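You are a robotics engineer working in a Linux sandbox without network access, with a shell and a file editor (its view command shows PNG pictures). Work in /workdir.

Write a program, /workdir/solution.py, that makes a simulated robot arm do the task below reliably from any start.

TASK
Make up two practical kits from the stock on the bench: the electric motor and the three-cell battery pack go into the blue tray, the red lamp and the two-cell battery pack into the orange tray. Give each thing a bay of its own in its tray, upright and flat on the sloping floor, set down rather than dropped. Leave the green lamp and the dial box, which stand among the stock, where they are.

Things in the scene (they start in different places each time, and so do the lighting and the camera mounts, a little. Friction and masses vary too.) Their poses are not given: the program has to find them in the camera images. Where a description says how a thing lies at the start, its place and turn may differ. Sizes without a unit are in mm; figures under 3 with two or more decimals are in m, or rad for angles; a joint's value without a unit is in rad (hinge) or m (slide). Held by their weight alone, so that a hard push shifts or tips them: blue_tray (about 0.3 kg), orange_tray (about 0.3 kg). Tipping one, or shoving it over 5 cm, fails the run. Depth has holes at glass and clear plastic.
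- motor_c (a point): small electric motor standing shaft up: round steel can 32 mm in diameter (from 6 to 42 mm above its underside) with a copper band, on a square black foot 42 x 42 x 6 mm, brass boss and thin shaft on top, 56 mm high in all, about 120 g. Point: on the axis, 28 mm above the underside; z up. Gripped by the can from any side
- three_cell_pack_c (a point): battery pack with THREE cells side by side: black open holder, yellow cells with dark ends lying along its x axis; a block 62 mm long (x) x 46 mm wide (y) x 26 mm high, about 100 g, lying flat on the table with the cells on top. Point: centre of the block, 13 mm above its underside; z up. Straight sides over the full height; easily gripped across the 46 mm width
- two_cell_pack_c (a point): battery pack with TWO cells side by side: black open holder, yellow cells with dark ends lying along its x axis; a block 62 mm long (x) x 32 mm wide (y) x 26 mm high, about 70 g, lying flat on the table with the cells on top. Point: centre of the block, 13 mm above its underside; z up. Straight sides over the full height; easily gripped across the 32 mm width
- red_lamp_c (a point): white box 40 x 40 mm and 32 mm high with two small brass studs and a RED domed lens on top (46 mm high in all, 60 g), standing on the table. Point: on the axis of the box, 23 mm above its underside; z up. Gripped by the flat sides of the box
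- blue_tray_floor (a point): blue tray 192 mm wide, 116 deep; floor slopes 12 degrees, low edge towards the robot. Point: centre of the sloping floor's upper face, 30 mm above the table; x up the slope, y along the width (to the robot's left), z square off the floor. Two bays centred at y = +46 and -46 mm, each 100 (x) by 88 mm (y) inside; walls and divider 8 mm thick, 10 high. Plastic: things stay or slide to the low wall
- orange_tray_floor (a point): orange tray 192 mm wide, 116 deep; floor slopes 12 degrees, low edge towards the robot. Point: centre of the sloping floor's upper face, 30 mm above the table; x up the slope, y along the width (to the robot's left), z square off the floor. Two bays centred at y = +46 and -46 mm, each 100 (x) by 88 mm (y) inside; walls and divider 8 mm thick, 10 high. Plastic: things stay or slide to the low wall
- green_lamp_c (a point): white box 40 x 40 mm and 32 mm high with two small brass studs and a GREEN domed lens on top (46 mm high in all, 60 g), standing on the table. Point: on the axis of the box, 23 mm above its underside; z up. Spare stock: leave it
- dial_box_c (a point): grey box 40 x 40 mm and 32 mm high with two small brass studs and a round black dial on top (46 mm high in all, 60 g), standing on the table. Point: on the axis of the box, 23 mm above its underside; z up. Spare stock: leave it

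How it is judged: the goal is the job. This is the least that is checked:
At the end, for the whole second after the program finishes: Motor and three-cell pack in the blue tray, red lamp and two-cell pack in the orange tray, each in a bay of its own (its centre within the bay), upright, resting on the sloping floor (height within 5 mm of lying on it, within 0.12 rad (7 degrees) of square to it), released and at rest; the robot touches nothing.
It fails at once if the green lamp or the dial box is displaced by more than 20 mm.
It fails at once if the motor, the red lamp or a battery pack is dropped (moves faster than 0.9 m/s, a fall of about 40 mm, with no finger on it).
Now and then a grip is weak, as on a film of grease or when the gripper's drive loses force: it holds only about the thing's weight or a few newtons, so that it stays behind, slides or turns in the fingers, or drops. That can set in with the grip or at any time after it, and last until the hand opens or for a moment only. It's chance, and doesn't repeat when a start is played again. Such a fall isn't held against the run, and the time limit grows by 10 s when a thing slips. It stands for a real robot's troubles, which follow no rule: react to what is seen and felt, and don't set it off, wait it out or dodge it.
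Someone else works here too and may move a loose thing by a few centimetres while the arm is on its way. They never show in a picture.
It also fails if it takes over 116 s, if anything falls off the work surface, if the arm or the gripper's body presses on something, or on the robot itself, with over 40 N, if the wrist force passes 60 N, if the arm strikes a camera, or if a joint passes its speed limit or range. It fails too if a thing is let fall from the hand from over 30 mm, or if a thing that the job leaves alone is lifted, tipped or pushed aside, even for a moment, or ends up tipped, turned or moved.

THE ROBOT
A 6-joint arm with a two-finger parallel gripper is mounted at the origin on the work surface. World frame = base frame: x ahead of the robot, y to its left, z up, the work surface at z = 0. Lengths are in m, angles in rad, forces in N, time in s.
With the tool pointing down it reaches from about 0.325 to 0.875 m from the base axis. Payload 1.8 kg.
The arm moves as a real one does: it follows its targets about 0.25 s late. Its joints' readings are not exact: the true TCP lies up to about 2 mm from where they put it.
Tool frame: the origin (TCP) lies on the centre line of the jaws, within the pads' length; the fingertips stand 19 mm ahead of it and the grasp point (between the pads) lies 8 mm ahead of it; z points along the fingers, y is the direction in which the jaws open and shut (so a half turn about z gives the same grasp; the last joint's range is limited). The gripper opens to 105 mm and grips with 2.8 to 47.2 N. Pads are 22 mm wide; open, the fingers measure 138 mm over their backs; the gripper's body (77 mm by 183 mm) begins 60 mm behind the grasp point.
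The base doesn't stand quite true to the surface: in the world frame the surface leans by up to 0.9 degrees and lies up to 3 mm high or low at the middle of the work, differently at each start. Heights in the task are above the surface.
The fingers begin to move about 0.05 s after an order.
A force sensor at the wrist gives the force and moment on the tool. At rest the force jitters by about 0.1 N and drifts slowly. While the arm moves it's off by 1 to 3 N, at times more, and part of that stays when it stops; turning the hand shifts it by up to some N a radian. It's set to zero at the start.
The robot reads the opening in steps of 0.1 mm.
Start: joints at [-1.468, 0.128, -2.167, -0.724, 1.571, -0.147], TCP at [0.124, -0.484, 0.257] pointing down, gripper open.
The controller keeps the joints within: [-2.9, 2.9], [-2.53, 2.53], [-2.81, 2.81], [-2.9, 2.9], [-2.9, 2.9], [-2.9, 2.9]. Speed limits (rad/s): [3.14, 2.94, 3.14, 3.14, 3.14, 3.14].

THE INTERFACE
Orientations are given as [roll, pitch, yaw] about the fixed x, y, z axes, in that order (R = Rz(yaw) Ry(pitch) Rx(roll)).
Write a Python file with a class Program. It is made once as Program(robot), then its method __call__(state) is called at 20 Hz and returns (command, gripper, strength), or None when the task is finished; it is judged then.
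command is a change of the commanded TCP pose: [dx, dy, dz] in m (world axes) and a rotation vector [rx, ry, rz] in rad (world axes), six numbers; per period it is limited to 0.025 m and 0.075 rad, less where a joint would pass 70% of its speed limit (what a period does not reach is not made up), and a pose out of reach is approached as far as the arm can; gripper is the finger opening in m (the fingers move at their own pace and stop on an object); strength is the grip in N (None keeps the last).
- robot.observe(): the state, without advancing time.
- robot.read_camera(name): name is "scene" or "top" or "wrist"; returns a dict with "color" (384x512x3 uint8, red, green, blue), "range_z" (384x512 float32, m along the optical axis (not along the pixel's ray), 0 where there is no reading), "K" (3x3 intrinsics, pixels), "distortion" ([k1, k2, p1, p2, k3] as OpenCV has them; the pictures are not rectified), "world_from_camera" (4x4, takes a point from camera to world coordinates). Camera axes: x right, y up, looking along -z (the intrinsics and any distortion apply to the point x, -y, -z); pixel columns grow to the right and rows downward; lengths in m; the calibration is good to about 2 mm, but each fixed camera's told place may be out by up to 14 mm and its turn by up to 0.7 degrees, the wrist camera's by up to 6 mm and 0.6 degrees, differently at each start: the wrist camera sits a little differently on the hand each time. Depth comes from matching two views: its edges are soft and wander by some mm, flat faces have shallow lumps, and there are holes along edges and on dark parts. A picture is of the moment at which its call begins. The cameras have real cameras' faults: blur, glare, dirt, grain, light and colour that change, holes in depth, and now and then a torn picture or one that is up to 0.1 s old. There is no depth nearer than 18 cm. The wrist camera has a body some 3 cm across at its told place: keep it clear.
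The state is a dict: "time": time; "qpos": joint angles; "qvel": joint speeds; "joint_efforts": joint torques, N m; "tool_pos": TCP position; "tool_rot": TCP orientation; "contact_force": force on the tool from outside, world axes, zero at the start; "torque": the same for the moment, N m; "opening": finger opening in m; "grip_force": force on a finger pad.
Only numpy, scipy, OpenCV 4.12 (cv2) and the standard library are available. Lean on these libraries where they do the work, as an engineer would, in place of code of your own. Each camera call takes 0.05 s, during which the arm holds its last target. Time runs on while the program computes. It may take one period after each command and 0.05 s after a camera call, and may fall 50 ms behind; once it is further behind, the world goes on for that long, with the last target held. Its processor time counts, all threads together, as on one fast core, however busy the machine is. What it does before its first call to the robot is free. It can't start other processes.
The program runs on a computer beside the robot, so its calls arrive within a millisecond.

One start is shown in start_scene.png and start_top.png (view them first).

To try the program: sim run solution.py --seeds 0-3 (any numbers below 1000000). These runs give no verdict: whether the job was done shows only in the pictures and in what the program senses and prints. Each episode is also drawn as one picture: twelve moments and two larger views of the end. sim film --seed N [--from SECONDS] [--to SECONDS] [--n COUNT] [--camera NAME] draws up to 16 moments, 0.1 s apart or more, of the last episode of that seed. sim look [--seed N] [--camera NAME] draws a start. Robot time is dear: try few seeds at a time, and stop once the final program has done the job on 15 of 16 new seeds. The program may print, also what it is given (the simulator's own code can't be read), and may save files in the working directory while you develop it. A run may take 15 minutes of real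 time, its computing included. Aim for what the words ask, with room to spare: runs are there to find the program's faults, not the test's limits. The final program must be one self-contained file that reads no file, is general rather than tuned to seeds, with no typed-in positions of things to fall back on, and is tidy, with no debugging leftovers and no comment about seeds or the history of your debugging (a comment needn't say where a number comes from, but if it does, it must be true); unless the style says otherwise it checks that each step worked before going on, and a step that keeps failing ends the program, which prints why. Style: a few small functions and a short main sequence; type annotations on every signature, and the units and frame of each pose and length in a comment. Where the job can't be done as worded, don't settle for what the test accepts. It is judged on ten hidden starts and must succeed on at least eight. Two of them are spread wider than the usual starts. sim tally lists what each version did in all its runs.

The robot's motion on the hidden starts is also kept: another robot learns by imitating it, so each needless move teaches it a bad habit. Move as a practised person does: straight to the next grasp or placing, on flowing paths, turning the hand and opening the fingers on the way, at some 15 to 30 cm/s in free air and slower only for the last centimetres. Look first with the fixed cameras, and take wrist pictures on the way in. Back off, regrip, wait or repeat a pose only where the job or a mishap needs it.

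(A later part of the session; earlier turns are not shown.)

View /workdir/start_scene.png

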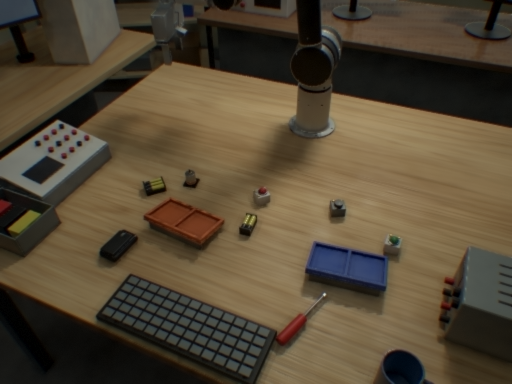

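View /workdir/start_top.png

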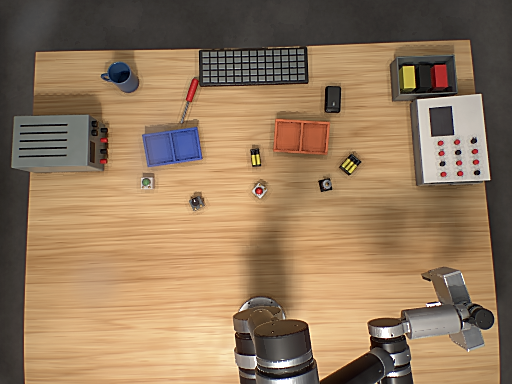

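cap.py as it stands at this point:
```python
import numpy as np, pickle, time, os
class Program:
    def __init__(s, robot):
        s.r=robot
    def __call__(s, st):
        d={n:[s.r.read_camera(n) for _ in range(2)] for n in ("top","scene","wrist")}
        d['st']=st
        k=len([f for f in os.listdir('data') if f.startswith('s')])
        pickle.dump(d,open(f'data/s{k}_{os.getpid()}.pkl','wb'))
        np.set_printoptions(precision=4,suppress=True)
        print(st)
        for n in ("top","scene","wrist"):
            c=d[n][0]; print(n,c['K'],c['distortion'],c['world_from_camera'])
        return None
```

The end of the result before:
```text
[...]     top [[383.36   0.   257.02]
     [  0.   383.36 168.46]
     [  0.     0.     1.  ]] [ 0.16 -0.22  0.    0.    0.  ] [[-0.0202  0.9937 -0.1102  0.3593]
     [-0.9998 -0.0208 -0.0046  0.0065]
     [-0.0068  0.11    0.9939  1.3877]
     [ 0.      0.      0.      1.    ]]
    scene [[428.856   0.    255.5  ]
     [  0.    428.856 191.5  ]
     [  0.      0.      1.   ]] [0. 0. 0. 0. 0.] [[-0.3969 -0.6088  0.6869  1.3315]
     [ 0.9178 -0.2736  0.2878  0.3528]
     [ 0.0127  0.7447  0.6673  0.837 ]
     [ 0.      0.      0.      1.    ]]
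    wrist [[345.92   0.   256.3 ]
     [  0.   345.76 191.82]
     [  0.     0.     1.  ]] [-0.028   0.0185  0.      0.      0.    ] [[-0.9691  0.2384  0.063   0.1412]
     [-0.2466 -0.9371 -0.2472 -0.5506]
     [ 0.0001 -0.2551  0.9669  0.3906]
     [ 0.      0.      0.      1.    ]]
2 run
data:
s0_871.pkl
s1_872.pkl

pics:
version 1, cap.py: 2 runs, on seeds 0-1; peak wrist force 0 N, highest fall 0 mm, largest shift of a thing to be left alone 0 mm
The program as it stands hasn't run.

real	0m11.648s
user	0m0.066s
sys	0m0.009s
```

```bash
cd /workdir; for s in 2 3 4 5 6 7; do sim look --seed $s --camera top; done; ls pics; cat > v.py <<'E'
import pickle,glob,cv2,numpy as np
rows=[]
for f in sorted(glob.glob('data/s*.pkl')):
    d=pickle.load(open(f,'rb'))
    c=d['top'][0]
    im=c['color'][40:260,90:420,::-1]; z=c['range_z'][40:260,90:420]
    zz=cv2.applyColorMap(np.clip((z-1.25)/0.25*255,0,255).astype('u1'),cv2.COLORMAP_JET); zz[z==0]=0
    rows.append(cv2.resize(np.hstack([im,zz]),None,fx=2.5,fy=2.5,interpolation=cv2.INTER_CUBIC))
cv2.imwrite('a.png',np.vstack(rows))
E
python3 v.py
```

View /workdir/a.png

```text
picture: /workdir/pics/look_1.png
picture: /workdir/pics/look_2.png
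picture: /workdir/pics/look_3.png
picture: /workdir/pics/look_4.png
picture: /workdir/pics/look_5.png
picture: /workdir/pics/look_6.png
look_1.png
look_2.png
look_3.png
look_4.png
look_5.png
look_6.png
```

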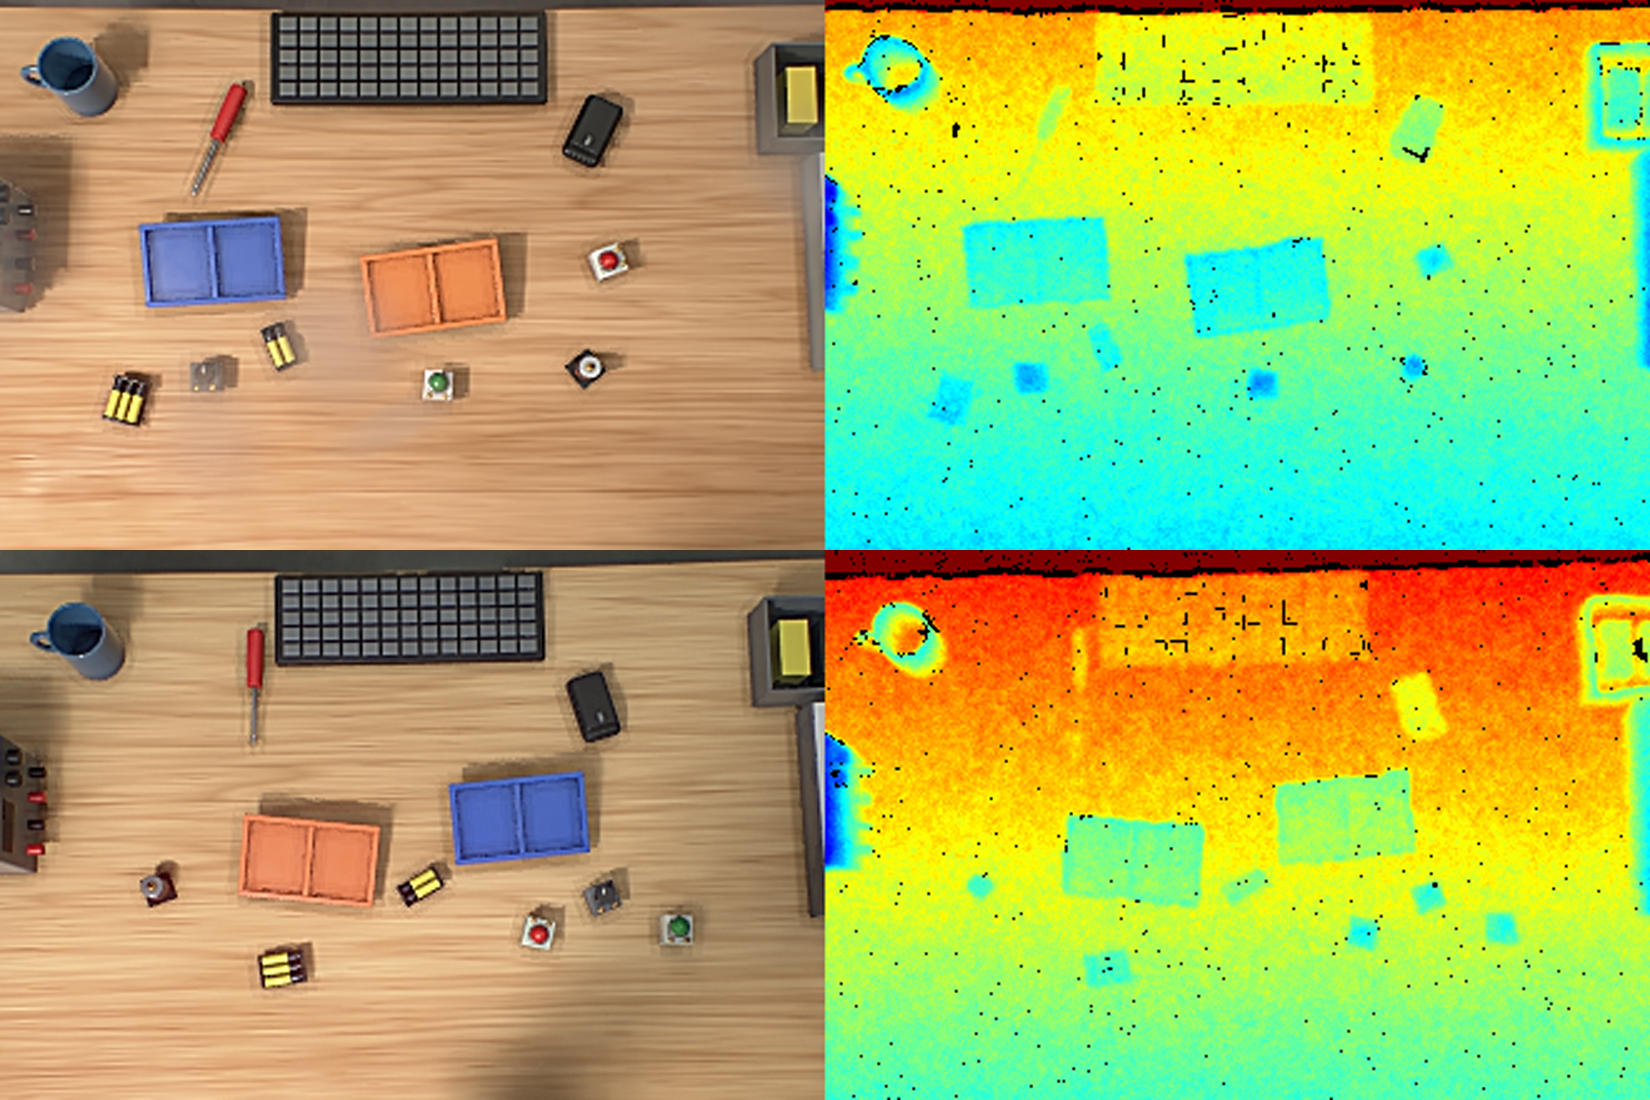

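```bash
cd /workdir; python3 -c "
import cv2,numpy as np
ims=[cv2.imread(f'pics/look_{i}.png') for i in range(1,7)]
print(ims[0].shape)
cv2.imwrite('a.png',np.vstack([np.hstack(ims[:3]),np.hstack(ims[3:])]))"
```

View /workdir/a.png

```text
(384, 512, 3)
```

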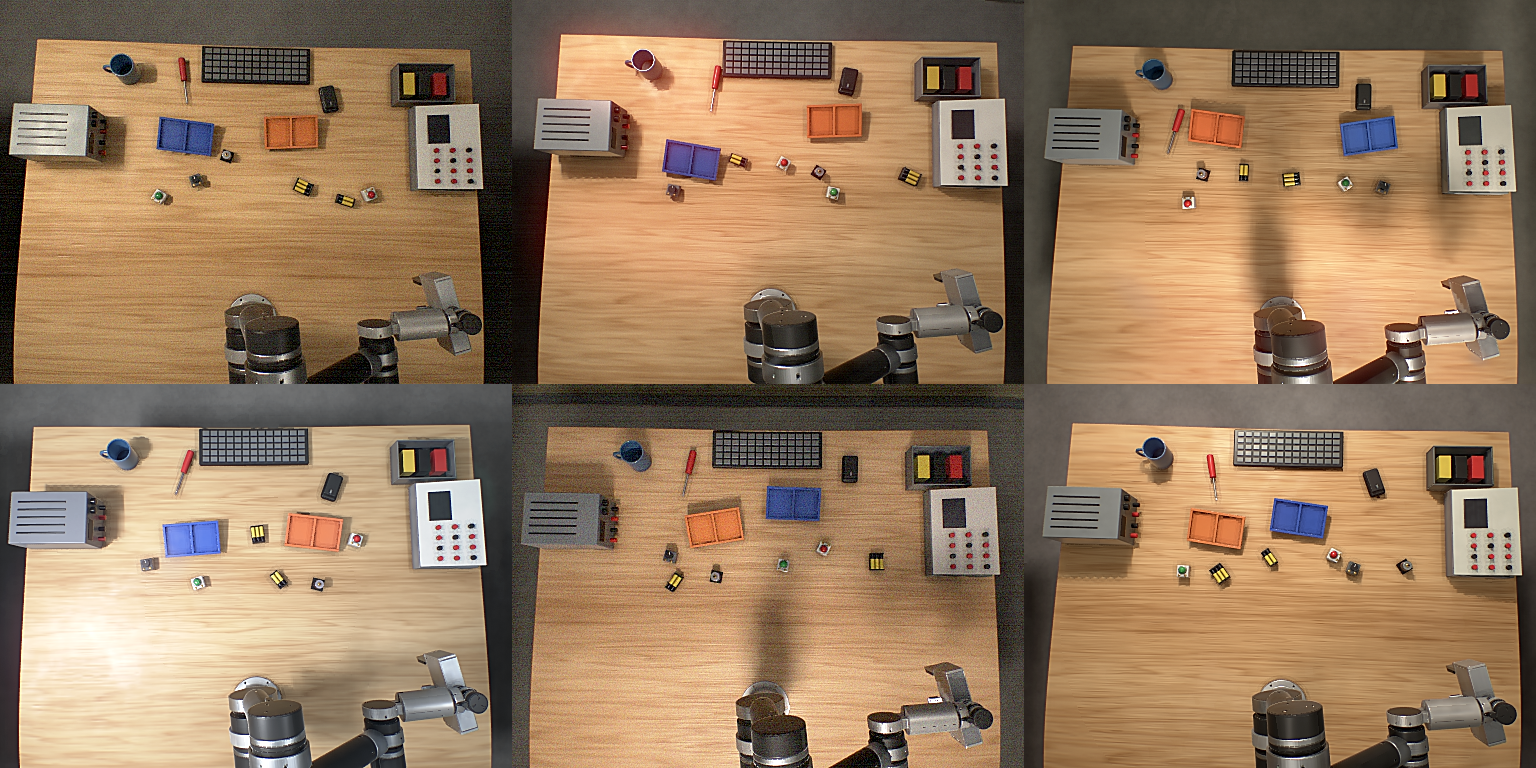

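```bash
cd /workdir; cat > probe.py <<'E'
import numpy as np, pickle, os, time
from scipy.spatial.transform import Rotation as R
class Program:
    def __init__(s, robot):
        s.r=robot; s.g=None; s.log=[]; s.fr=[]
    def shot(s,n,tag):
        st=s.r.observe(); c=s.r.read_camera(n); c['st']=st; c['name']=n; c['tag']=tag; s.fr.append(c)
    def mv(s,p,yaw,T,g,shots=0):
        p=np.array(p); n=int(T*20); p0=s.p.copy(); y0=s.yaw
        for i in range(1,n+1):
            u=i/n; u=u*u*(3-2*u)
            q=p0+(p-p0)*u; y=y0+(yaw-y0)*u
            c=np.r_[q-s.p,0,0,y-s.yaw]; s.p=q; s.yaw=y
            yield c,g,20
            if shots and i%shots==0: s.shot('wrist','move')
        for i in range(12): yield np.zeros(6),g,20
        s.shot('wrist','still')
    def run(s):
        s.p=s.st['tool_pos'].copy(); s.yaw=s.st['tool_rot'][2]
        for n in ('top','top','scene','wrist','wrist'): s.shot(n,'start')
        yield from s.mv([.48,-.2,.2],-.3,2.2,.105,8)
        yield from s.mv([.50,-.2,.13],-1.2,1.2,.07)
        s.shot('scene','x');s.shot('top','x')
        yield from s.mv([.50,.15,.13],.6,2.2,.04,8)
        s.shot('scene','x');s.shot('top','x')
        pickle.dump((s.log,s.fr),open(f'data/p_{int(time.time())}_{os.getpid()}.pkl','wb'))
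    def __call__(s, st):
        s.st=st
        if s.g is None: s.g=s.run()
        o=next(s.g,None)
        s.log.append((st,s.p.copy(),s.yaw))
        return o
E
sim run probe.py --seeds 0-1; cat > v.py <<'E'
import pickle,glob,cv2,numpy as np
np.set_printoptions(precision=4,suppress=True,linewidth=200)
rows=[]
for f in sorted(glob.glob('data/p_*.pkl')):
    log,fr=pickle.load(open(f,'rb'))
    fr=[c for c in fr if c['name']=='wrist' and c['tag']!='move'][1:]
    rows.append(np.hstack([c['color'][...,::-1] for c in fr]))
    zs=[]
    for c in fr:
        z=c['range_z'];zz=cv2.applyColorMap(np.clip((z-.17)/0.3*255,0,255).astype('u1'),cv2.COLORMAP_JET); zz[z==0]=0; zs.append(zz)
    rows.append(np.hstack(zs))
cv2.imwrite('a.png',np.vstack(rows))
for st,p,y in log[::2]: print(round(st['time'],2),p,st['tool_pos'],round(y,3),st['tool_rot'],st['contact_force'].round(2),st['opening'])
E
python3 v.py
```

View /workdir/a.png

```text
seed 0: ran (9.8 s)
  peaks (forces smoothed over 0.04 s; joint_speed as a share of its limit): {'wrist_N': 0.74, 'joint_speed': 0.35}
seed 1: ran (9.8 s)
  peaks (forces smoothed over 0.04 s; joint_speed as a share of its limit): {'wrist_N': 0.7, 'joint_speed': 0.35}
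seed 0 drawn, picture: /workdir/pics/film_4_0.png
seed 1 drawn, picture: /workdir/pics/film_4_1.png
2 run
0.0 [ 0.1241 -0.4835  0.2565] [ 0.1236 -0.484   0.2566] -1.319 [-3.1413  0.0021 -1.321 ] [0. 0. 0.] 0.10536000000000001
0.35 [ 0.1283 -0.4802  0.2558] [ 0.1235 -0.4839  0.2566] -1.307 [-3.1413  0.0021 -1.321 ] [-0.02  0.07  0.1 ] 0.10512
0.45 [ 0.1363 -0.4738  0.2546] [ 0.1236 -0.484   0.2566] -1.284 [-3.1413  0.0021 -1.321 ] [-0.   -0.    0.12] 0.105
0.55 [ 0.1478 -0.4647  0.2527] [ 0.1243 -0.4837  0.257 ] -1.252 [-3.1414  0.0012 -1.3194] [-0.25 -0.22  0.84] 0.105
0.65 [ 0.1622 -0.4532  0.2505] [ 0.1294 -0.4795  0.2563] -1.21 [-3.1413  0.0019 -1.3039] [-0.28 -0.08 -0.7 ] 0.105
0.8 [ 0.1793 -0.4396  0.2477] [ 0.1436 -0.4685  0.2543] -1.161 [-3.1415  0.0008 -1.2641] [-0.06 -0.26  0.11] 0.105
0.9 [ 0.1985 -0.4242  0.2447] [ 0.1539 -0.4607  0.253 ] -1.106 [ 3.1416 -0.0002 -1.235 ] [-0.2   0.23  0.12] 0.105
1.0 [ 0.2196 -0.4075  0.2413] [ 0.1672 -0.4503  0.2507] -1.046 [ 3.1416  0.     -1.1973] [ 0.01 -0.36  0.97] 0.105
1.1 [ 0.2421 -0.3895  0.2378] [ 0.1836 -0.4374  0.2481] -0.982 [-3.1416  0.0001 -1.1507] [-1.13  0.27 -0.08] 0.105
1.25 [ 0.2656 -0.3708  0.234 ] [ 0.2114 -0.4155  0.244 ] -0.914 [-3.1416 -0.0002 -1.0717] [0.82 0.94 0.04] 0.105
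1.35 [ 0.2896 -0.3516  0.2302] [ 0.2282 -0.4022  0.2415] -0.845 [ 3.1414 -0.0008 -1.0236] [0.2  0.48 0.62] 0.105
1.45 [ 0.3139 -0.3323  0.2264] [ 0.2477 -0.387   0.2387] -0.776 [ 3.1413 -0.0015 -0.9681] [ 1.97  1.6  -0.66] 0.105
1.55 [ 0.338  -0.3131  0.2225] [ 0.2698 -0.3698  0.2372] -0.707 [ 3.1404 -0.0058 -0.9053] [0.44 1.67 0.08] 0.105
1.7 [ 0.3615 -0.2944  0.2188] [ 0.3037 -0.3432  0.2343] -0.639 [ 3.1394 -0.011  -0.8085] [ 0.37  1.   -0.45] 0.105
1.8 [ 0.384  -0.2765  0.2152] [ 0.3224 -0.3278  0.231 ] -0.575 [ 3.1395 -0.0102 -0.754 ] [0.01 2.26 1.57] 0.105
1.9 [ 0.405  -0.2597  0.2119] [ 0.3416 -0.3101  0.2261] -0.515 [ 3.1403 -0.0062 -0.6955] [1.33 2.05 1.55] 0.105
2.0 [ 0.4243 -0.2444  0.2088] [ 0.3612 -0.2909  0.2201] -0.46 [-3.1415  0.0006 -0.6333] [ 0.97  2.32 -1.05] 0.105
2.15 [ 0.4414 -0.2308  0.2061] [ 0.3916 -0.2664  0.2149] -0.411 [-3.1413  0.0015 -0.545 ] [ 2.    3.91 -0.47] 0.105
2.25 [ 0.4558 -0.2193  0.2038] [ 0.4073 -0.2533  0.2123] -0.369 [-3.1412  0.0021 -0.4987] [ 2.58  2.68 -0.71] 0.105
2.35 [ 0.4672 -0.2102  0.202 ] [ 0.4232 -0.2408  0.2102] -0.337 [-3.1413  0.0012 -0.4531] [1.32 2.88 0.71] 0.105
2.45 [ 0.4753 -0.2038  0.2008] [ 0.4384 -0.2287  0.2078] -0.314 [-3.1413  0.0013 -0.4092] [1.27 1.64 0.33] 0.105
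2.6 [ 0.4795 -0.2004  0.2001] [ 0.4572 -0.2137  0.2045] -0.302 [-3.1411  0.0019 -0.3553] [1.07 3.71 0.31] 0.105
2.7 [ 0.48 -0.2   0.2 ] [ 0.4665 -0.2081  0.2034] -0.3 [-3.1415  0.0005 -0.3323] [1.53 2.26 0.66] 0.105
2.8 [ 0.48 -0.2   0.2 ] [ 0.4731 -0.2042  0.2021] -0.3 [-3.1415  0.0005 -0.3162] [1.33 2.86 0.67] 0.105
2.9 [ 0.48 -0.2   0.2 ] [ 0.4768 -0.202   0.2012] -0.3 [-3.1414  0.0008 -0.307 ] [ 1.14  3.12 -0.04] 0.105
3.0 [ 0.48 -0.2   0.2 ] [ 0.4785 -0.2011  0.201 ] -0.3 [-3.1415  0.0004 -0.3031] [0.93 2.84 0.02] 0.105
3.1 [ 0.48 -0.2   0.2 ] [ 0.4793 -0.2009  0.2012] -0.3 [ 3.1415 -0.0003 -0.3015] [1.14 2.94 0.09] 0.105
3.2 [ 0.48 -0.2   0.2 ] [ 0.4797 -0.2008  0.2012] -0.3 [ 3.1415 -0.0005 -0.3009] [ 1.43  3.02 -0.05] 0.105
3.3 [ 0.4801 -0.2     0.1996] [ 0.4799 -0.2007  0.2011] -0.305 [ 3.1415 -0.0005 -0.3005] [1.13 2.86 0.04] 0.105
3.45 [ 0.4809 -0.2     0.197 ] [ 0.48   -0.2006  0.201 ] -0.339 [ 3.1415 -0.0003 -0.3002] [1.15 3.11 0.12] 0.1008
3.55 [ 0.4822 -0.2     0.1922] [ 0.48   -0.2005  0.2007] -0.401 [-3.1415  0.0003 -0.301 ] [ 1.18  3.2  -0.21] 0.08436
3.65 [ 0.4841 -0.2     0.1856] [ 0.4808 -0.2008  0.2   ] -0.485 [ 3.1412 -0.0017 -0.3221] [ 1.29  2.89 -0.45] 0.07200000000000001
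3.75 [ 0.4863 -0.2     0.1779] [ 0.4822 -0.201   0.1973] -0.585 [ 3.1411 -0.003  -0.363 ] [2.26 2.96 0.14] 0.0702
3.85 [ 0.4888 -0.2     0.1694] [ 0.4841 -0.2013  0.193 ] -0.694 [ 3.1411 -0.0044 -0.4259] [ 1.6   2.97 -0.45] 0.07008
3.95 [ 0.4912 -0.2     0.1606] [ 0.4866 -0.2017  0.1872] -0.806 [ 3.1414 -0.0058 -0.5077] [-0.03  1.95 -1.7 ] 0.06996000000000001
4.05 [ 0.4937 -0.2     0.1521] [ 0.4891 -0.202   0.18  ] -0.915 [-3.1411 -0.0065 -0.6036] [1.45 2.89 0.51] 0.06996000000000001
4.15 [ 0.4959 -0.2     0.1444] [ 0.4917 -0.2021  0.1718] -1.015 [-3.1403 -0.0066 -0.7078] [1.53 1.25 0.69] 0.06996000000000001
4.25 [ 0.4978 -0.2     0.1378] [ 0.4941 -0.2021  0.1632] -1.099 [-3.1399 -0.0059 -0.8143] [ 1.13  0.36 -0.29] 0.06996000000000001
4.35 [ 0.4991 -0.2     0.133 ] [ 0.496  -0.2019  0.1546] -1.161 [-3.1397 -0.0046 -0.9172] [1.65 0.67 0.78] 0.06996000000000001
4.45 [ 0.4999 -0.2     0.1304] [ 0.4976 -0.2015  0.1466] -1.195 [-3.1401 -0.0028 -1.01  ] [0.54 0.78 0.66] 0.06996000000000001
4.55 [ 0.5  -0.2   0.13] [ 0.4986 -0.2011  0.1398] -1.2 [-3.1409 -0.001  -1.0867] [1.82 0.65 0.67] 0.06996000000000001
4.65 [ 0.5  -0.2   0.13] [ 0.4993 -0.2008  0.1348] -1.2 [ 3.1413  0.0005 -1.141 ] [ 1.23 -0.1   0.19] 0.06996000000000001
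4.75 [ 0.5  -0.2   0.13] [ 0.4996 -0.2006  0.1321] -1.2 [ 3.1407  0.0011 -1.172 ] [0.7  0.56 0.16] 0.06996000000000001
4.85 [ 0.5  -0.2   0.13] [ 0.5    -0.2006  0.1314] -1.2 [ 3.1413  0.0004 -1.1875] [0.65 0.48 0.23] 0.06996000000000001
4.95 [ 0.5  -0.2   0.13] [ 0.5002 -0.2007  0.1315] -1.2 [-3.1411 -0.0005 -1.1944] [0.24 0.1  0.16] 0.06996000000000001
5.05 [ 0.5  -0.2   0.13] [ 0.5003 -0.2007  0.1315] -1.2 [-3.1409 -0.0009 -1.1975] [0.21 0.28 0.21] 0.06996000000000001
5.15 [ 0.5    -0.1995  0.13  ] [ 0.5003 -0.2007  0.1314] -1.197 [-3.1409 -0.0008 -1.1989] [0.37 0.29 0.35] 0.06996000000000001
5.4 [ 0.5    -0.1953  0.13  ] [ 0.5002 -0.2006  0.1311] -1.176 [-3.1413 -0.0004 -1.1998] [0.32 0.29 0.21] 0.06588000000000001
5.5 [ 0.5    -0.1875  0.13  ] [ 0.5004 -0.2004  0.1312] -1.136 [-3.141  -0.0007 -1.1992] [0.24 0.06 0.2 ] 0.04932
5.6 [ 0.5    -0.1762  0.13  ] [ 0.5014 -0.1988  0.1315] -1.078 [-3.14   -0.0019 -1.1883] [ 0.13  0.52 -0.23] 0.04116
5.7 [ 0.5    -0.1621  0.13  ] [ 0.5028 -0.1945  0.1316] -1.005 [-3.1389 -0.0035 -1.161 ] [ 0.36 -0.4  -0.16] 0.04008
5.85 [ 0.5    -0.1453  0.13  ] [ 0.5008 -0.1804  0.128 ] -0.919 [ 3.1391  0.0036 -1.096 ] [ 0.45  0.59 -0.49] 0.03996
5.95 [ 0.5    -0.1264  0.13  ] [ 0.5007 -0.1708  0.1285] -0.821 [ 3.1396  0.0029 -1.0464] [-0.18  0.38 -0.49] 0.03996
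6.05 [ 0.5    -0.1057  0.13  ] [ 0.5009 -0.1583  0.129 ] -0.715 [ 3.1403  0.0021 -0.9804] [ 1.28 -0.53  1.  ] 0.03996
6.15 [ 0.5    -0.0836  0.13  ] [ 0.501  -0.1423  0.1291] -0.602 [ 3.1405  0.0021 -0.8983] [ 1.49  1.17 -0.18] 0.03996
6.3 [ 0.5    -0.0606  0.13  ] [ 0.5011 -0.1151  0.1291] -0.483 [ 3.1407  0.0023 -0.7611] [ 1.63  1.48 -0.66] 0.03996
6.4 [ 0.5    -0.0369  0.13  ] [ 0.5012 -0.0986  0.1293] -0.361 [ 3.1409  0.002  -0.6751] [1.42 2.73 0.59] 0.03996
6.5 [ 0.5    -0.0131  0.13  ] [ 0.5012 -0.0796  0.1292] -0.239 [ 3.141   0.0022 -0.5761] [ 1.55  0.97 -0.8 ] 0.03996
6.6 [0.5    0.0106 0.13  ] [ 0.5013 -0.058   0.1292] -0.117 [ 3.1411  0.0024 -0.4653] [ 0.94  2.37 -0.87] 0.03996
6.75 [0.5    0.0336 0.13  ] [ 0.5014 -0.0248  0.1293] 0.002 [ 3.1414  0.0023 -0.2974] [1.9  3.14 0.53] 0.03996
6.85 [0.5    0.0557 0.13  ] [ 0.5013 -0.0061  0.1293] 0.115 [ 3.1415  0.0023 -0.2004] [ 1.13  3.6  -0.96] 0.03996
6.95 [0.5    0.0764 0.13  ] [0.5011 0.0139 0.1293] 0.221 [-3.1416  0.0022 -0.0962] [-0.64  3.69  0.37] 0.03996
7.05 [0.5    0.0953 0.13  ] [0.5001 0.0352 0.1293] 0.319 [-3.1414  0.0023  0.0129] [ 1.98  4.05 -0.49] 0.03996
7.2 [0.5    0.1121 0.13  ] [0.4981 0.0655 0.13  ] 0.405 [-3.1415  0.0001  0.1662] [-0.28  5.35 -0.89] 0.03996
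7.3 [0.5    0.1262 0.13  ] [0.499  0.0813 0.132 ] 0.478 [ 3.1402 -0.0058  0.2483] [ 0.62  3.07 -0.42] 0.03996
7.4 [0.5    0.1375 0.13  ] [0.4993 0.0969 0.1332] 0.536 [ 3.1394 -0.0078  0.3292] [0.16 3.79 0.28] 0.03996
7.5 [0.5    0.1453 0.13  ] [0.4992 0.1119 0.1332] 0.576 [ 3.139  -0.0077  0.4062] [0.36 4.29 1.08] 0.03996
7.65 [0.5    0.1495 0.13  ] [0.4989 0.1304 0.1329] 0.597 [ 3.1387 -0.0071  0.4995] [-0.32  4.61  0.3 ] 0.03996
7.75 [0.5  0.15 0.13] [0.4989 0.1383 0.1325] 0.6 [ 3.1394 -0.0051  0.541 ] [-0.47  4.34  0.87] 0.03996
7.85 [0.5  0.15 0.13] [0.4995 0.144  0.132 ] 0.6 [ 3.14   -0.0034  0.5703] [-0.66  5.93 -0.07] 0.03996
7.95 [0.5  0.15 0.13] [0.4997 0.1471 0.1314] 0.6 [ 3.1407 -0.0019  0.5867] [0.33 5.4  0.34] 0.03996
8.05 [0.5  0.15 0.13] [0.4998 0.1484 0.1311] 0.6 [ 3.1412 -0.001   0.5942] [-0.33  5.55 -0.12] 0.03996
8.15 [0.5  0.15 0.13] [0.5    0.1489 0.131 ] 0.6 [ 3.1413 -0.0007  0.5975] [-0.03  5.14  0.21] 0.03996
8.25 [0.5  0.15 0.13] [0.5001 0.1491 0.131 ] 0.6 [ 3.1413 -0.0005  0.5987] [-0.24  5.25  0.06] 0.03996
```

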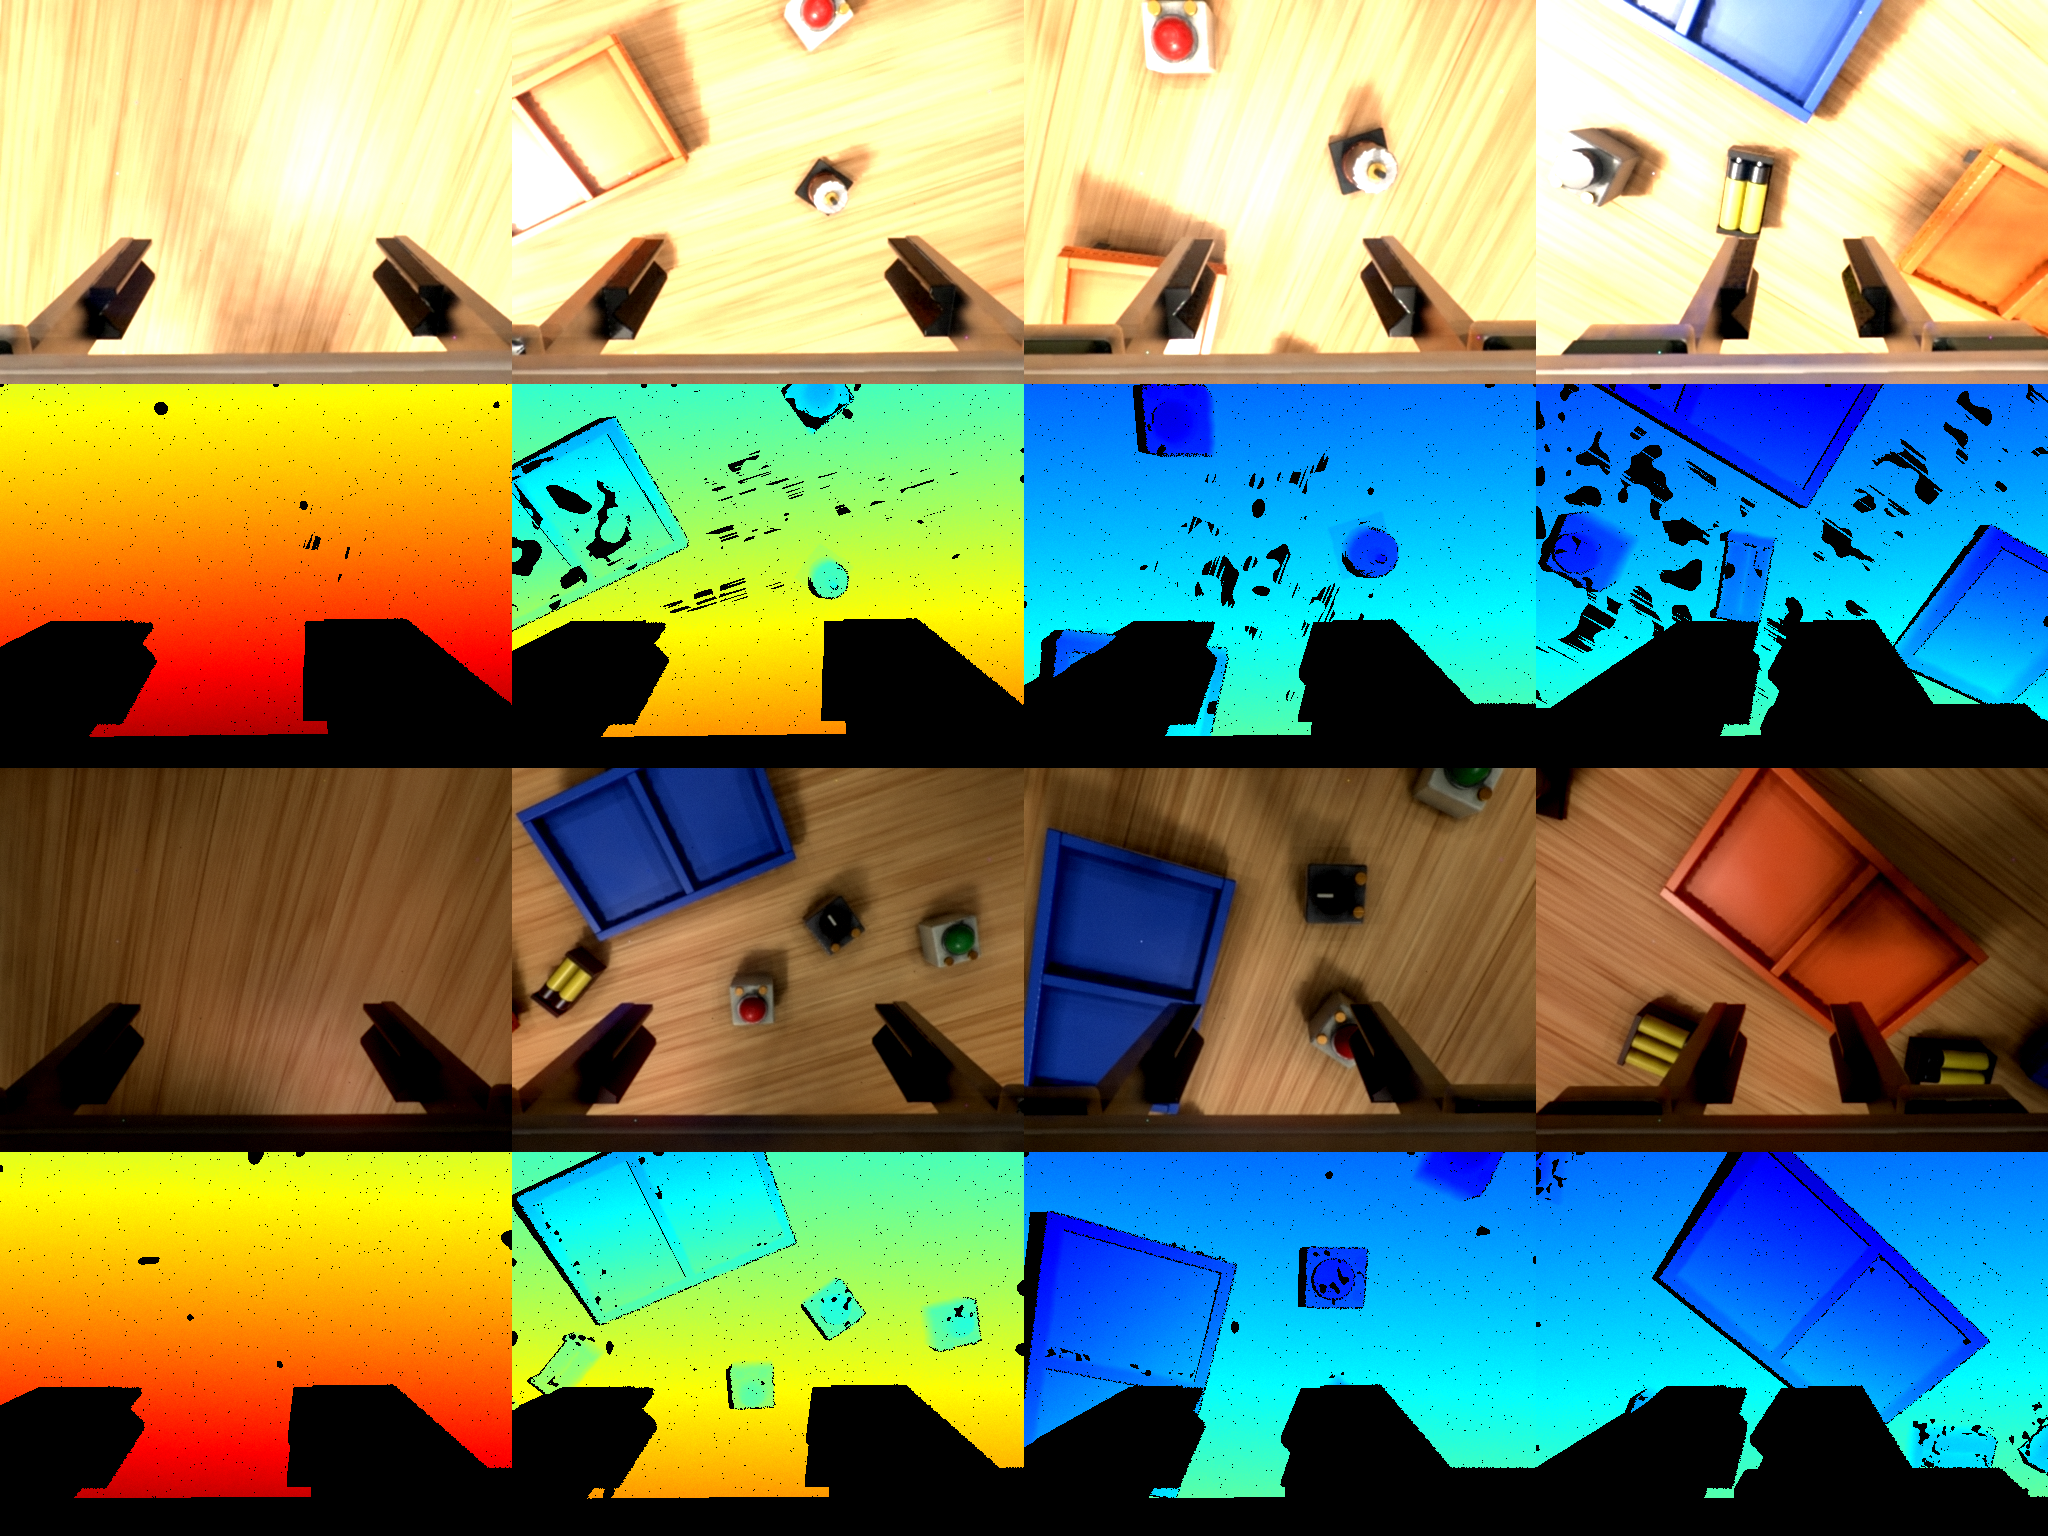

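```bash
cd /workdir; sed -i '/print/d;/for n in ("top","scene","wrist"):$/d' cap.py; sed -i "s/f'data\/s{k}_{os.getpid()}.pkl'/f'data\/s{k:02d}_{os.getpid()}.pkl'/" cap.py; sim run cap.py --seeds 2-21 | tail -3; ls data; cat > v.py <<'E'
import pickle,glob,cv2,numpy as np
from scipy.spatial.transform import Rotation as R
np.set_printoptions(precision=4,suppress=True,linewidth=200)
ims=[]
for f in sorted(glob.glob('data/s*.pkl')):
    d=pickle.load(open(f,'rb')); c=d['wrist'][0]; st=d['st']
    T=np.eye(4);T[:3,:3]=R.from_euler('xyz',st['tool_rot']).as_matrix();T[:3,3]=st['tool_pos']
    if len(ims)<2: print(np.linalg.inv(T)@c['world_from_camera'])
    im=c['color'][...,::-1].astype('f4'); im=(255*(im/im.max())**.5).astype('u1')
    e=cv2.morphologyEx((c['range_z']==0).astype('u1'),cv2.MORPH_GRADIENT,np.ones((2,2),'u1'))>0
    im2=im.copy(); im2[e]=(0,255,0)
    ims.append(np.vstack([im[200:],im2[200:]]))
cv2.imwrite('a.png',cv2.resize(np.vstack([np.hstack(ims[0:2]),np.hstack(ims[2:4])]),None,fx=2,fy=2,interpolation=cv2.INTER_NEAREST))
E
python3 v.py
```

View /workdir/a.png

View /workdir/pics/film_4_0.png

```text
seed 21: ran (1.6 s)
  peaks (forces smoothed over 0.04 s; joint_speed as a share of its limit): {'wrist_N': 0.01, 'joint_speed': 0.0}
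20 run
p_1799216677_1911.pkl
p_1799216677_1912.pkl
s02_5051.pkl
s03_5054.pkl
s04_5052.pkl
s05_5050.pkl
s06_6353.pkl
s07_6350.pkl
s08_6359.pkl
s09_6356.pkl
s0_871.pkl
s10_7473.pkl
s11_7526.pkl
s12_7606.pkl
s13_7609.pkl
s14_8803.pkl
s15_8782.pkl
s16_8906.pkl
s17_8909.pkl
s18_9953.pkl
s19_9932.pkl
s1_872.pkl
s20_10106.pkl
s21_10133.pkl
[[-0.0006  0.9675  0.253   0.0687]
 [ 1.      0.0007 -0.0003 -0.0006]
 [-0.0005  0.253  -0.9675 -0.1341]
 [ 0.      0.      0.      1.    ]]
[[-0.0006  0.9674  0.2531  0.0687]
 [ 1.      0.0007 -0.0003 -0.0006]
 [-0.0004  0.2531 -0.9674 -0.1341]
 [ 0.      0.      0.      1.    ]]
```

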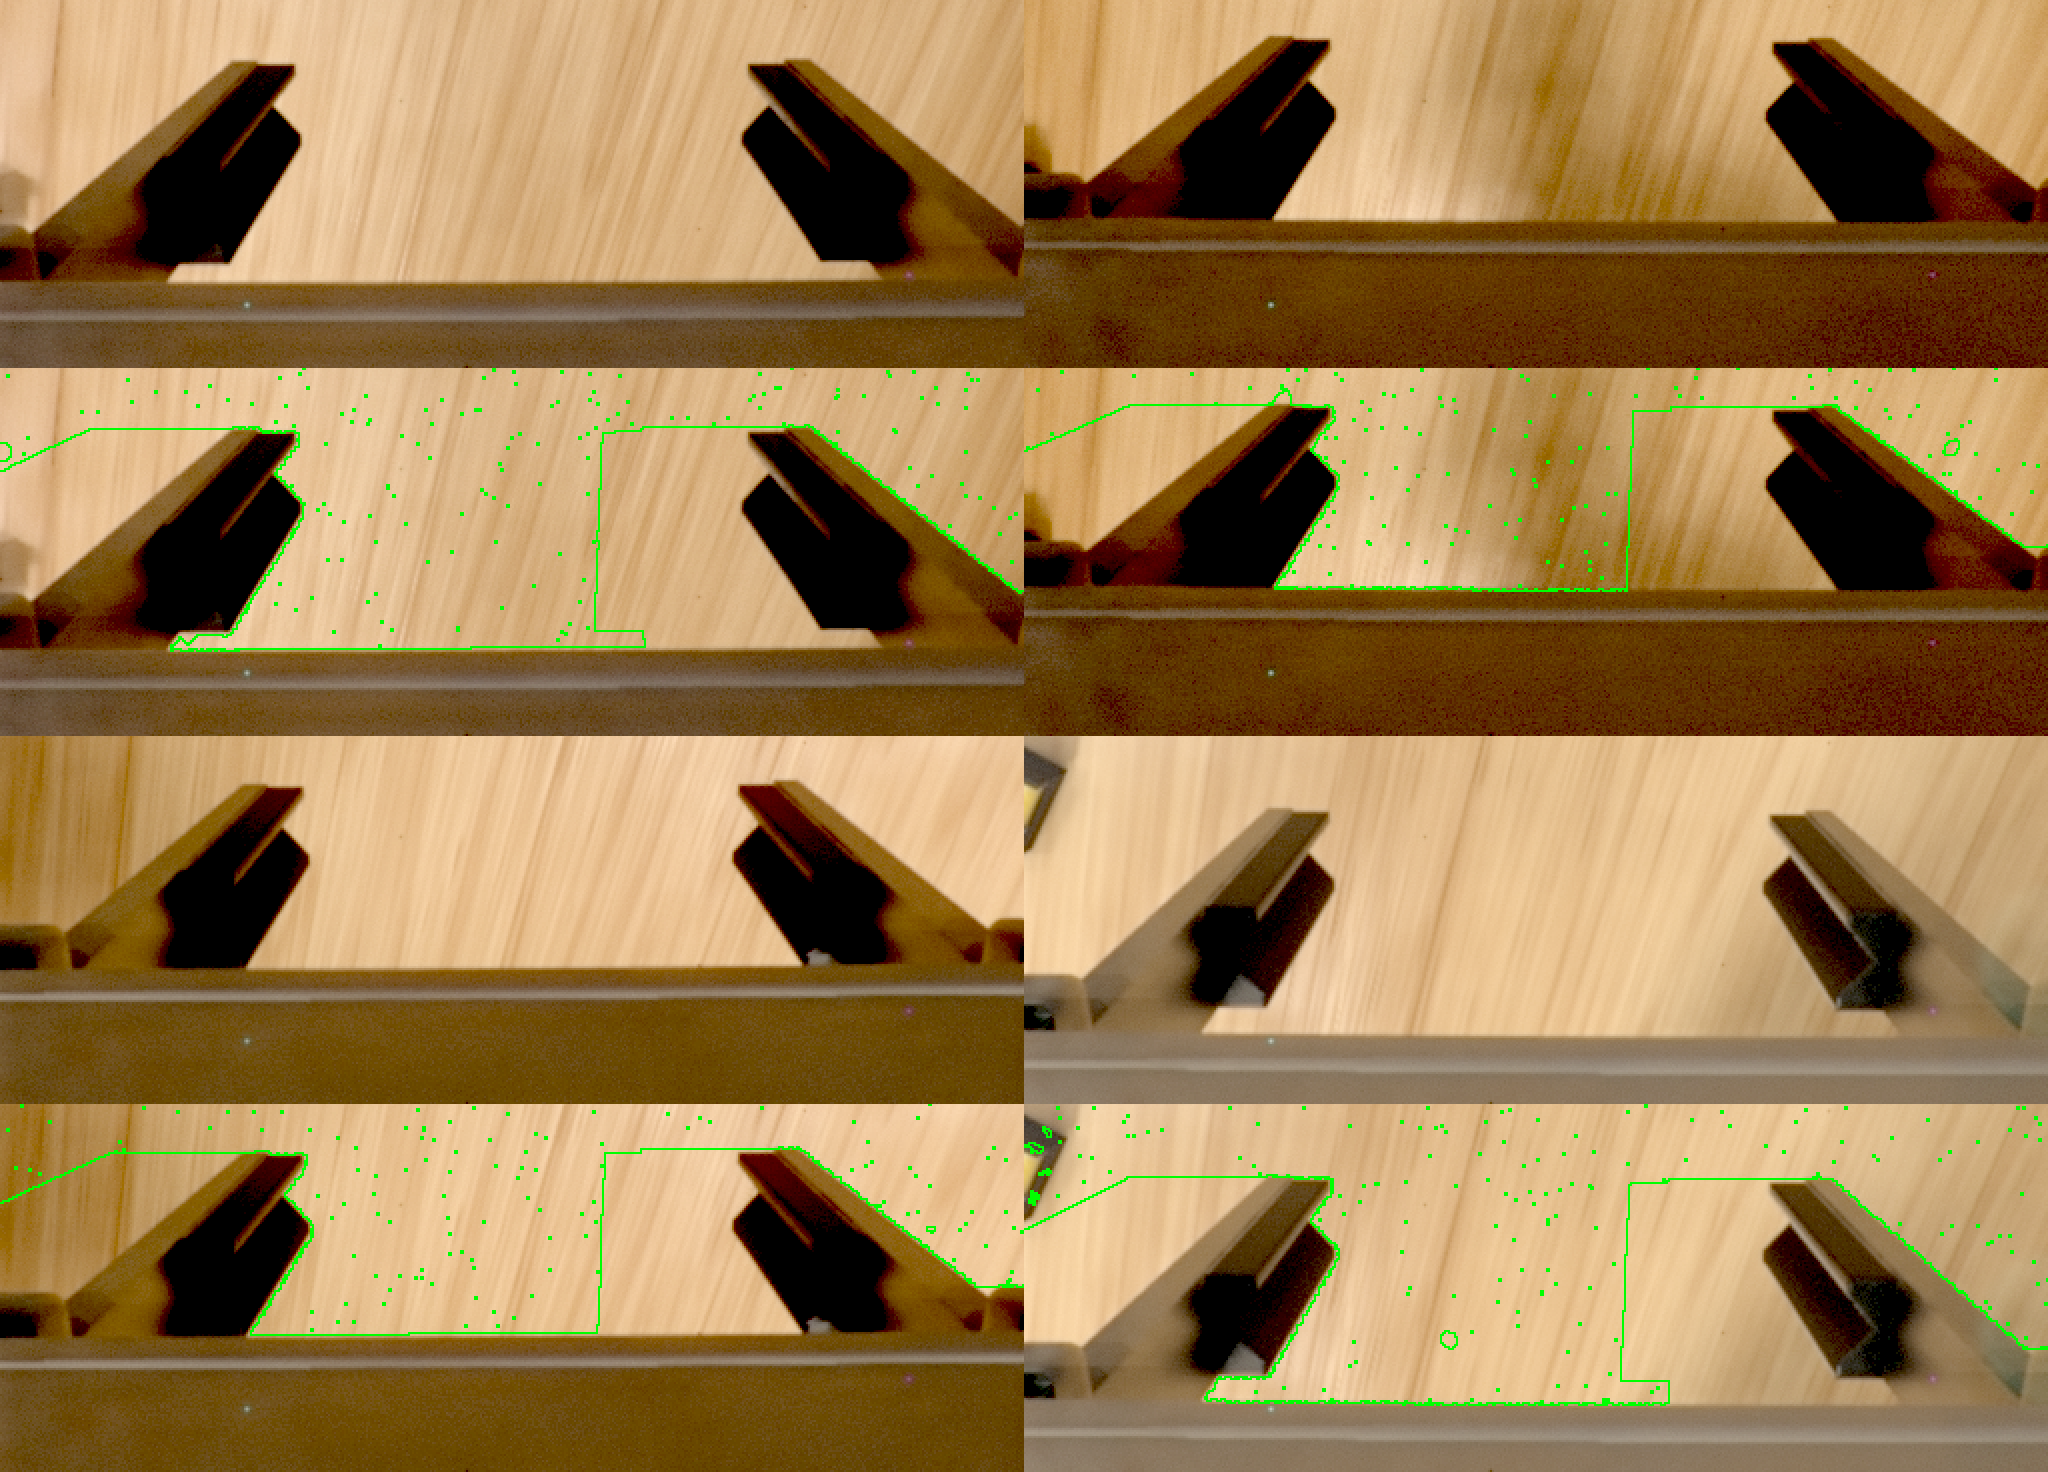

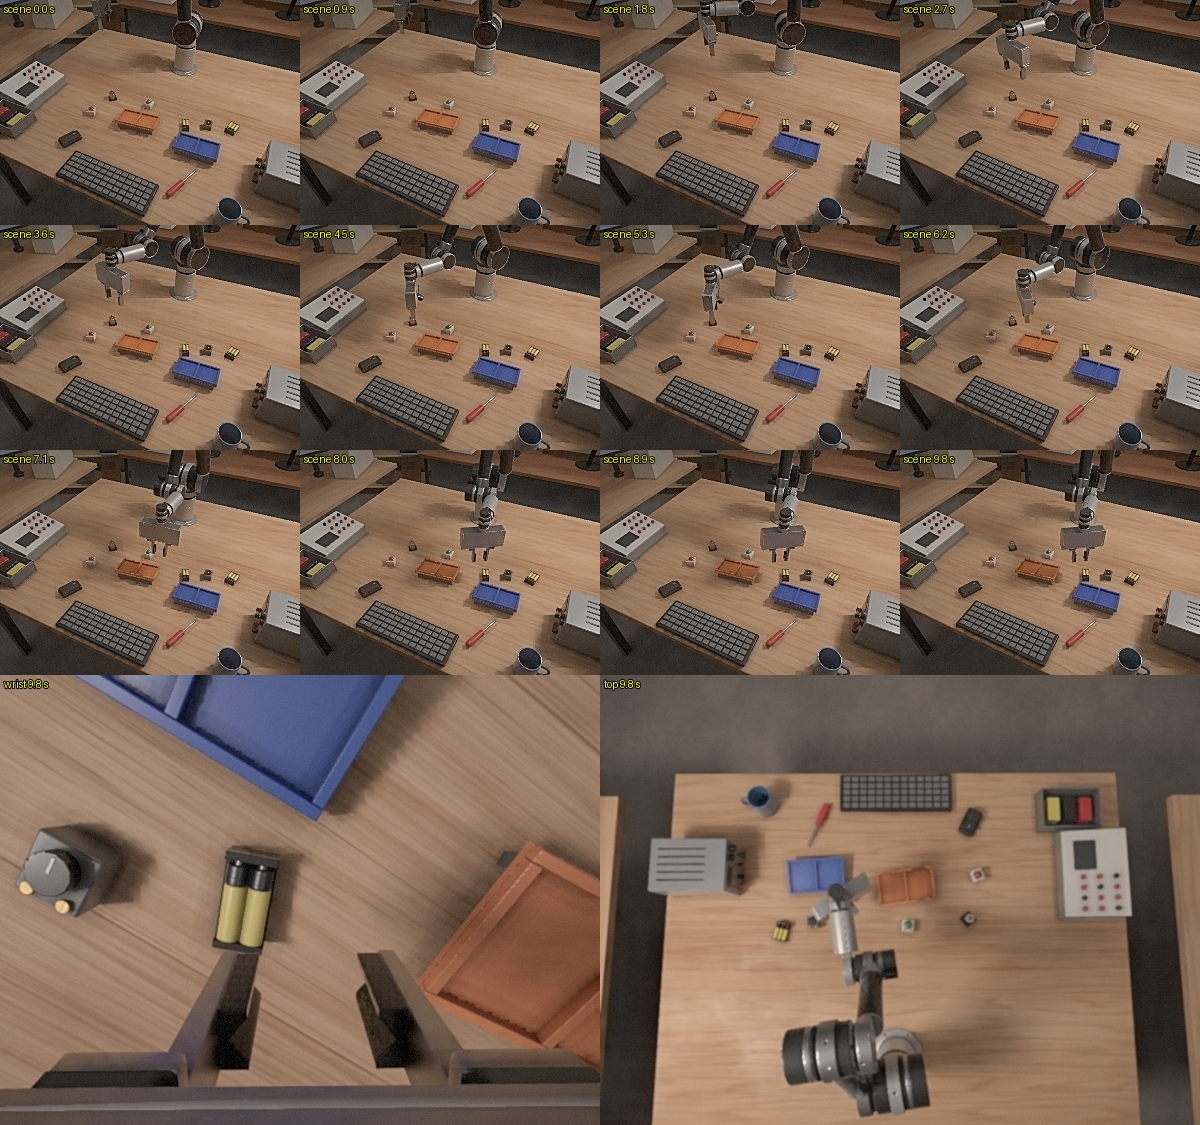

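```bash
cd /workdir; cat > v.py <<'E'
import pickle,glob,cv2,numpy as np
from scipy.spatial.transform import Rotation as R
np.set_printoptions(precision=1,suppress=True,linewidth=200)
out=[]
for f in sorted(glob.glob('data/s*.pkl')):
    d=pickle.load(open(f,'rb')); c=d['wrist'][0]; st=d['st']
    T=np.eye(4);T[:3,:3]=R.from_euler('xyz',st['tool_rot']).as_matrix();T[:3,3]=st['tool_pos']
    TC=np.linalg.inv(T)@c['world_from_camera']
    g=c['color'].astype('f4').mean(2)
    g=cv2.GaussianBlur(g,(0,0),.6)
    # colour corners
    res=[]
    for side,(a,b) in ((-1,(100,200)),(1,(320,420))):
        p=g[195:290,a:b]; bg=np.median(p[:15]); fg=np.percentile(p,5)
        big=cv2.resize(p,None,fx=4,fy=4,interpolation=cv2.INTER_LINEAR)<(bg+fg)/2
        big=cv2.morphologyEx(big.astype('u1'),cv2.MORPH_OPEN,np.ones((5,5),'u1'))
        v,u=np.nonzero(big); k=np.argmax(-side*u*.8-v)
        res.append([a+(u[k]+.5)/4-.5,195+(v[k]+.5)/4-.5])
    res=np.array(res)
    m=((c['range_z']==0)&(d['wrist'][1]['range_z']==0)).astype('u1'); m=cv2.morphologyEx(m,cv2.MORPH_OPEN,np.ones((5,5),'u1'))
    n,l=cv2.connectedComponents(m); m=l==l[-1,256]
    top=m.argmax(0)
    rl=np.median(top[60:115]); rr=np.median(top[330:385])
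    ul=np.median([np.nonzero(m[int(rl)+k,:240])[0].max() for k in range(3,9)])
    ur=np.median([np.nonzero(m[int(rr)+k])[0].max()-1.35*k for k in range(2,20)])
    def cam(px):
        n=cv2.undistortPoints(px.reshape(-1,1,2).astype('f8'),c['K'],c['distortion']).reshape(-1,2)
        return np.c_[n[:,0],-n[:,1],-np.ones(len(n))]
    r=cam(res); r*=st['opening']/np.linalg.norm(r[0]-r[1]); mid=TC[:3,:3]@r.mean(0)+TC[:3,3]
    print(f[5:8],res.ravel(),np.array([ul,rl,ur,rr])-res.ravel(),mid*1000)
    out.append(np.r_[np.array([ul,rl,ur,rr])-res.ravel(),mid*1000])
print(np.mean(out,0),np.std(out,0))
E
python3 v.py; python3 -c "import numpy,scipy;print(numpy.__version__,scipy.__version__)"
```

```text
s02 [146.1 231.9 374.1 231.9] [ 0.9 -1.9 29.1 -2.9] [10.4  1.2 15.3]
s03 [152.1 219.6 374.1 221.1] [ 0.9 -1.6 30.4 -2.1] [14.1  2.7 20.8]
s04 [150.1 225.4 369.1 224.4] [ 0.9 -1.4 29.  -2.4] [11.3  1.  22.4]
s05 [151.4 237.9 373.4 239.4] [ 0.6 -1.9 27.3 -2.4] [ 5.7  2.3 18.6]
s06 [142.9 231.6 369.9 231.9] [ 1.1 -0.6 28.3 -2.9] [10.2 -0.6 16. ]
s07 [148.6 234.6 379.1 234.1] [ 1.4 -1.6 30.3 -2.1] [10.   2.9 13.4]
s08 [151.9 231.1 378.6 231.9] [ 1.1 -1.1 28.9 -2.9] [10.3  3.6 16.2]
s09 [143.1 233.6 368.9 234.9] [ 0.9 -1.6 28.3 -1.9] [ 8.8 -0.7 16.5]
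s0_ [149.9 239.4 376.9 238.1] [ 1.1 -2.4 27.6 -3.1] [ 7.1  2.7 15.2]
s10 [141.9 235.1 361.9 234.6] [ 1.1 -1.1 26.5 -2.6] [ 6.9 -2.7 20.4]
s11 [154.1 237.9 374.4 238.9] [ 0.9 -1.9 26.8 -2.9] [ 5.4  3.3 19.8]
s12 [144.6 228.6 364.4 224.9] [ 0.4 -0.6 40.2  3.1] [10.6 -1.4 21.6]
s13 [152.9 232.4 381.1 233.1] [ 1.1 -2.4 29.6 -2.1] [10.1  4.4 15.1]
s14 [133.1 231.9 363.4 232.4] [ 0.9 -1.9 28.8 -2.4] [10.9 -4.3 13.8]
s15 [150.1 236.1 375.1 235.9] [ 0.9 -1.1 28.7 -1.9] [ 7.8  2.4 16.8]
s16 [144.6 238.9 371.9 239.9] [ 0.4 -1.9 28.8 -1.9] [ 6.9  0.3 15. ]
s17 [143.1 225.6 374.1 226.9] [ 0.9 -1.6 29.9 -1.9] [13.7  0.5 14.1]
s18 [141.9 232.4 366.1 234.1] [ 0.1 -2.4 27.6 -2.1] [ 8.8 -1.7 17.7]
s19 [148.1 239.9 376.1 241.9] [ 0.9 -1.9 28.9 -2.9] [ 6.4  2.1 14.3]
s1_ [139.4 235.9 363.9 235.6] [ 0.6 -0.9 27.3 -2.6] [ 7.8 -2.8 17.2]
s20 [110.1 201.1 373.9 231.9] [36.9 29.9 29.2 -2.9] [24.6 -6.3 -4.3]
s21 [147.4 227.4 374.1 227.9] [ 0.6 -1.4 30.4 -1.9] [12.   1.5 16.7]
[ 2.5 -0.1 29.2 -2.2 10.   0.5 16. ] [7.5 6.6 2.6 1.2 4.  2.7 5.1]
2.3.5 1.16.1
```

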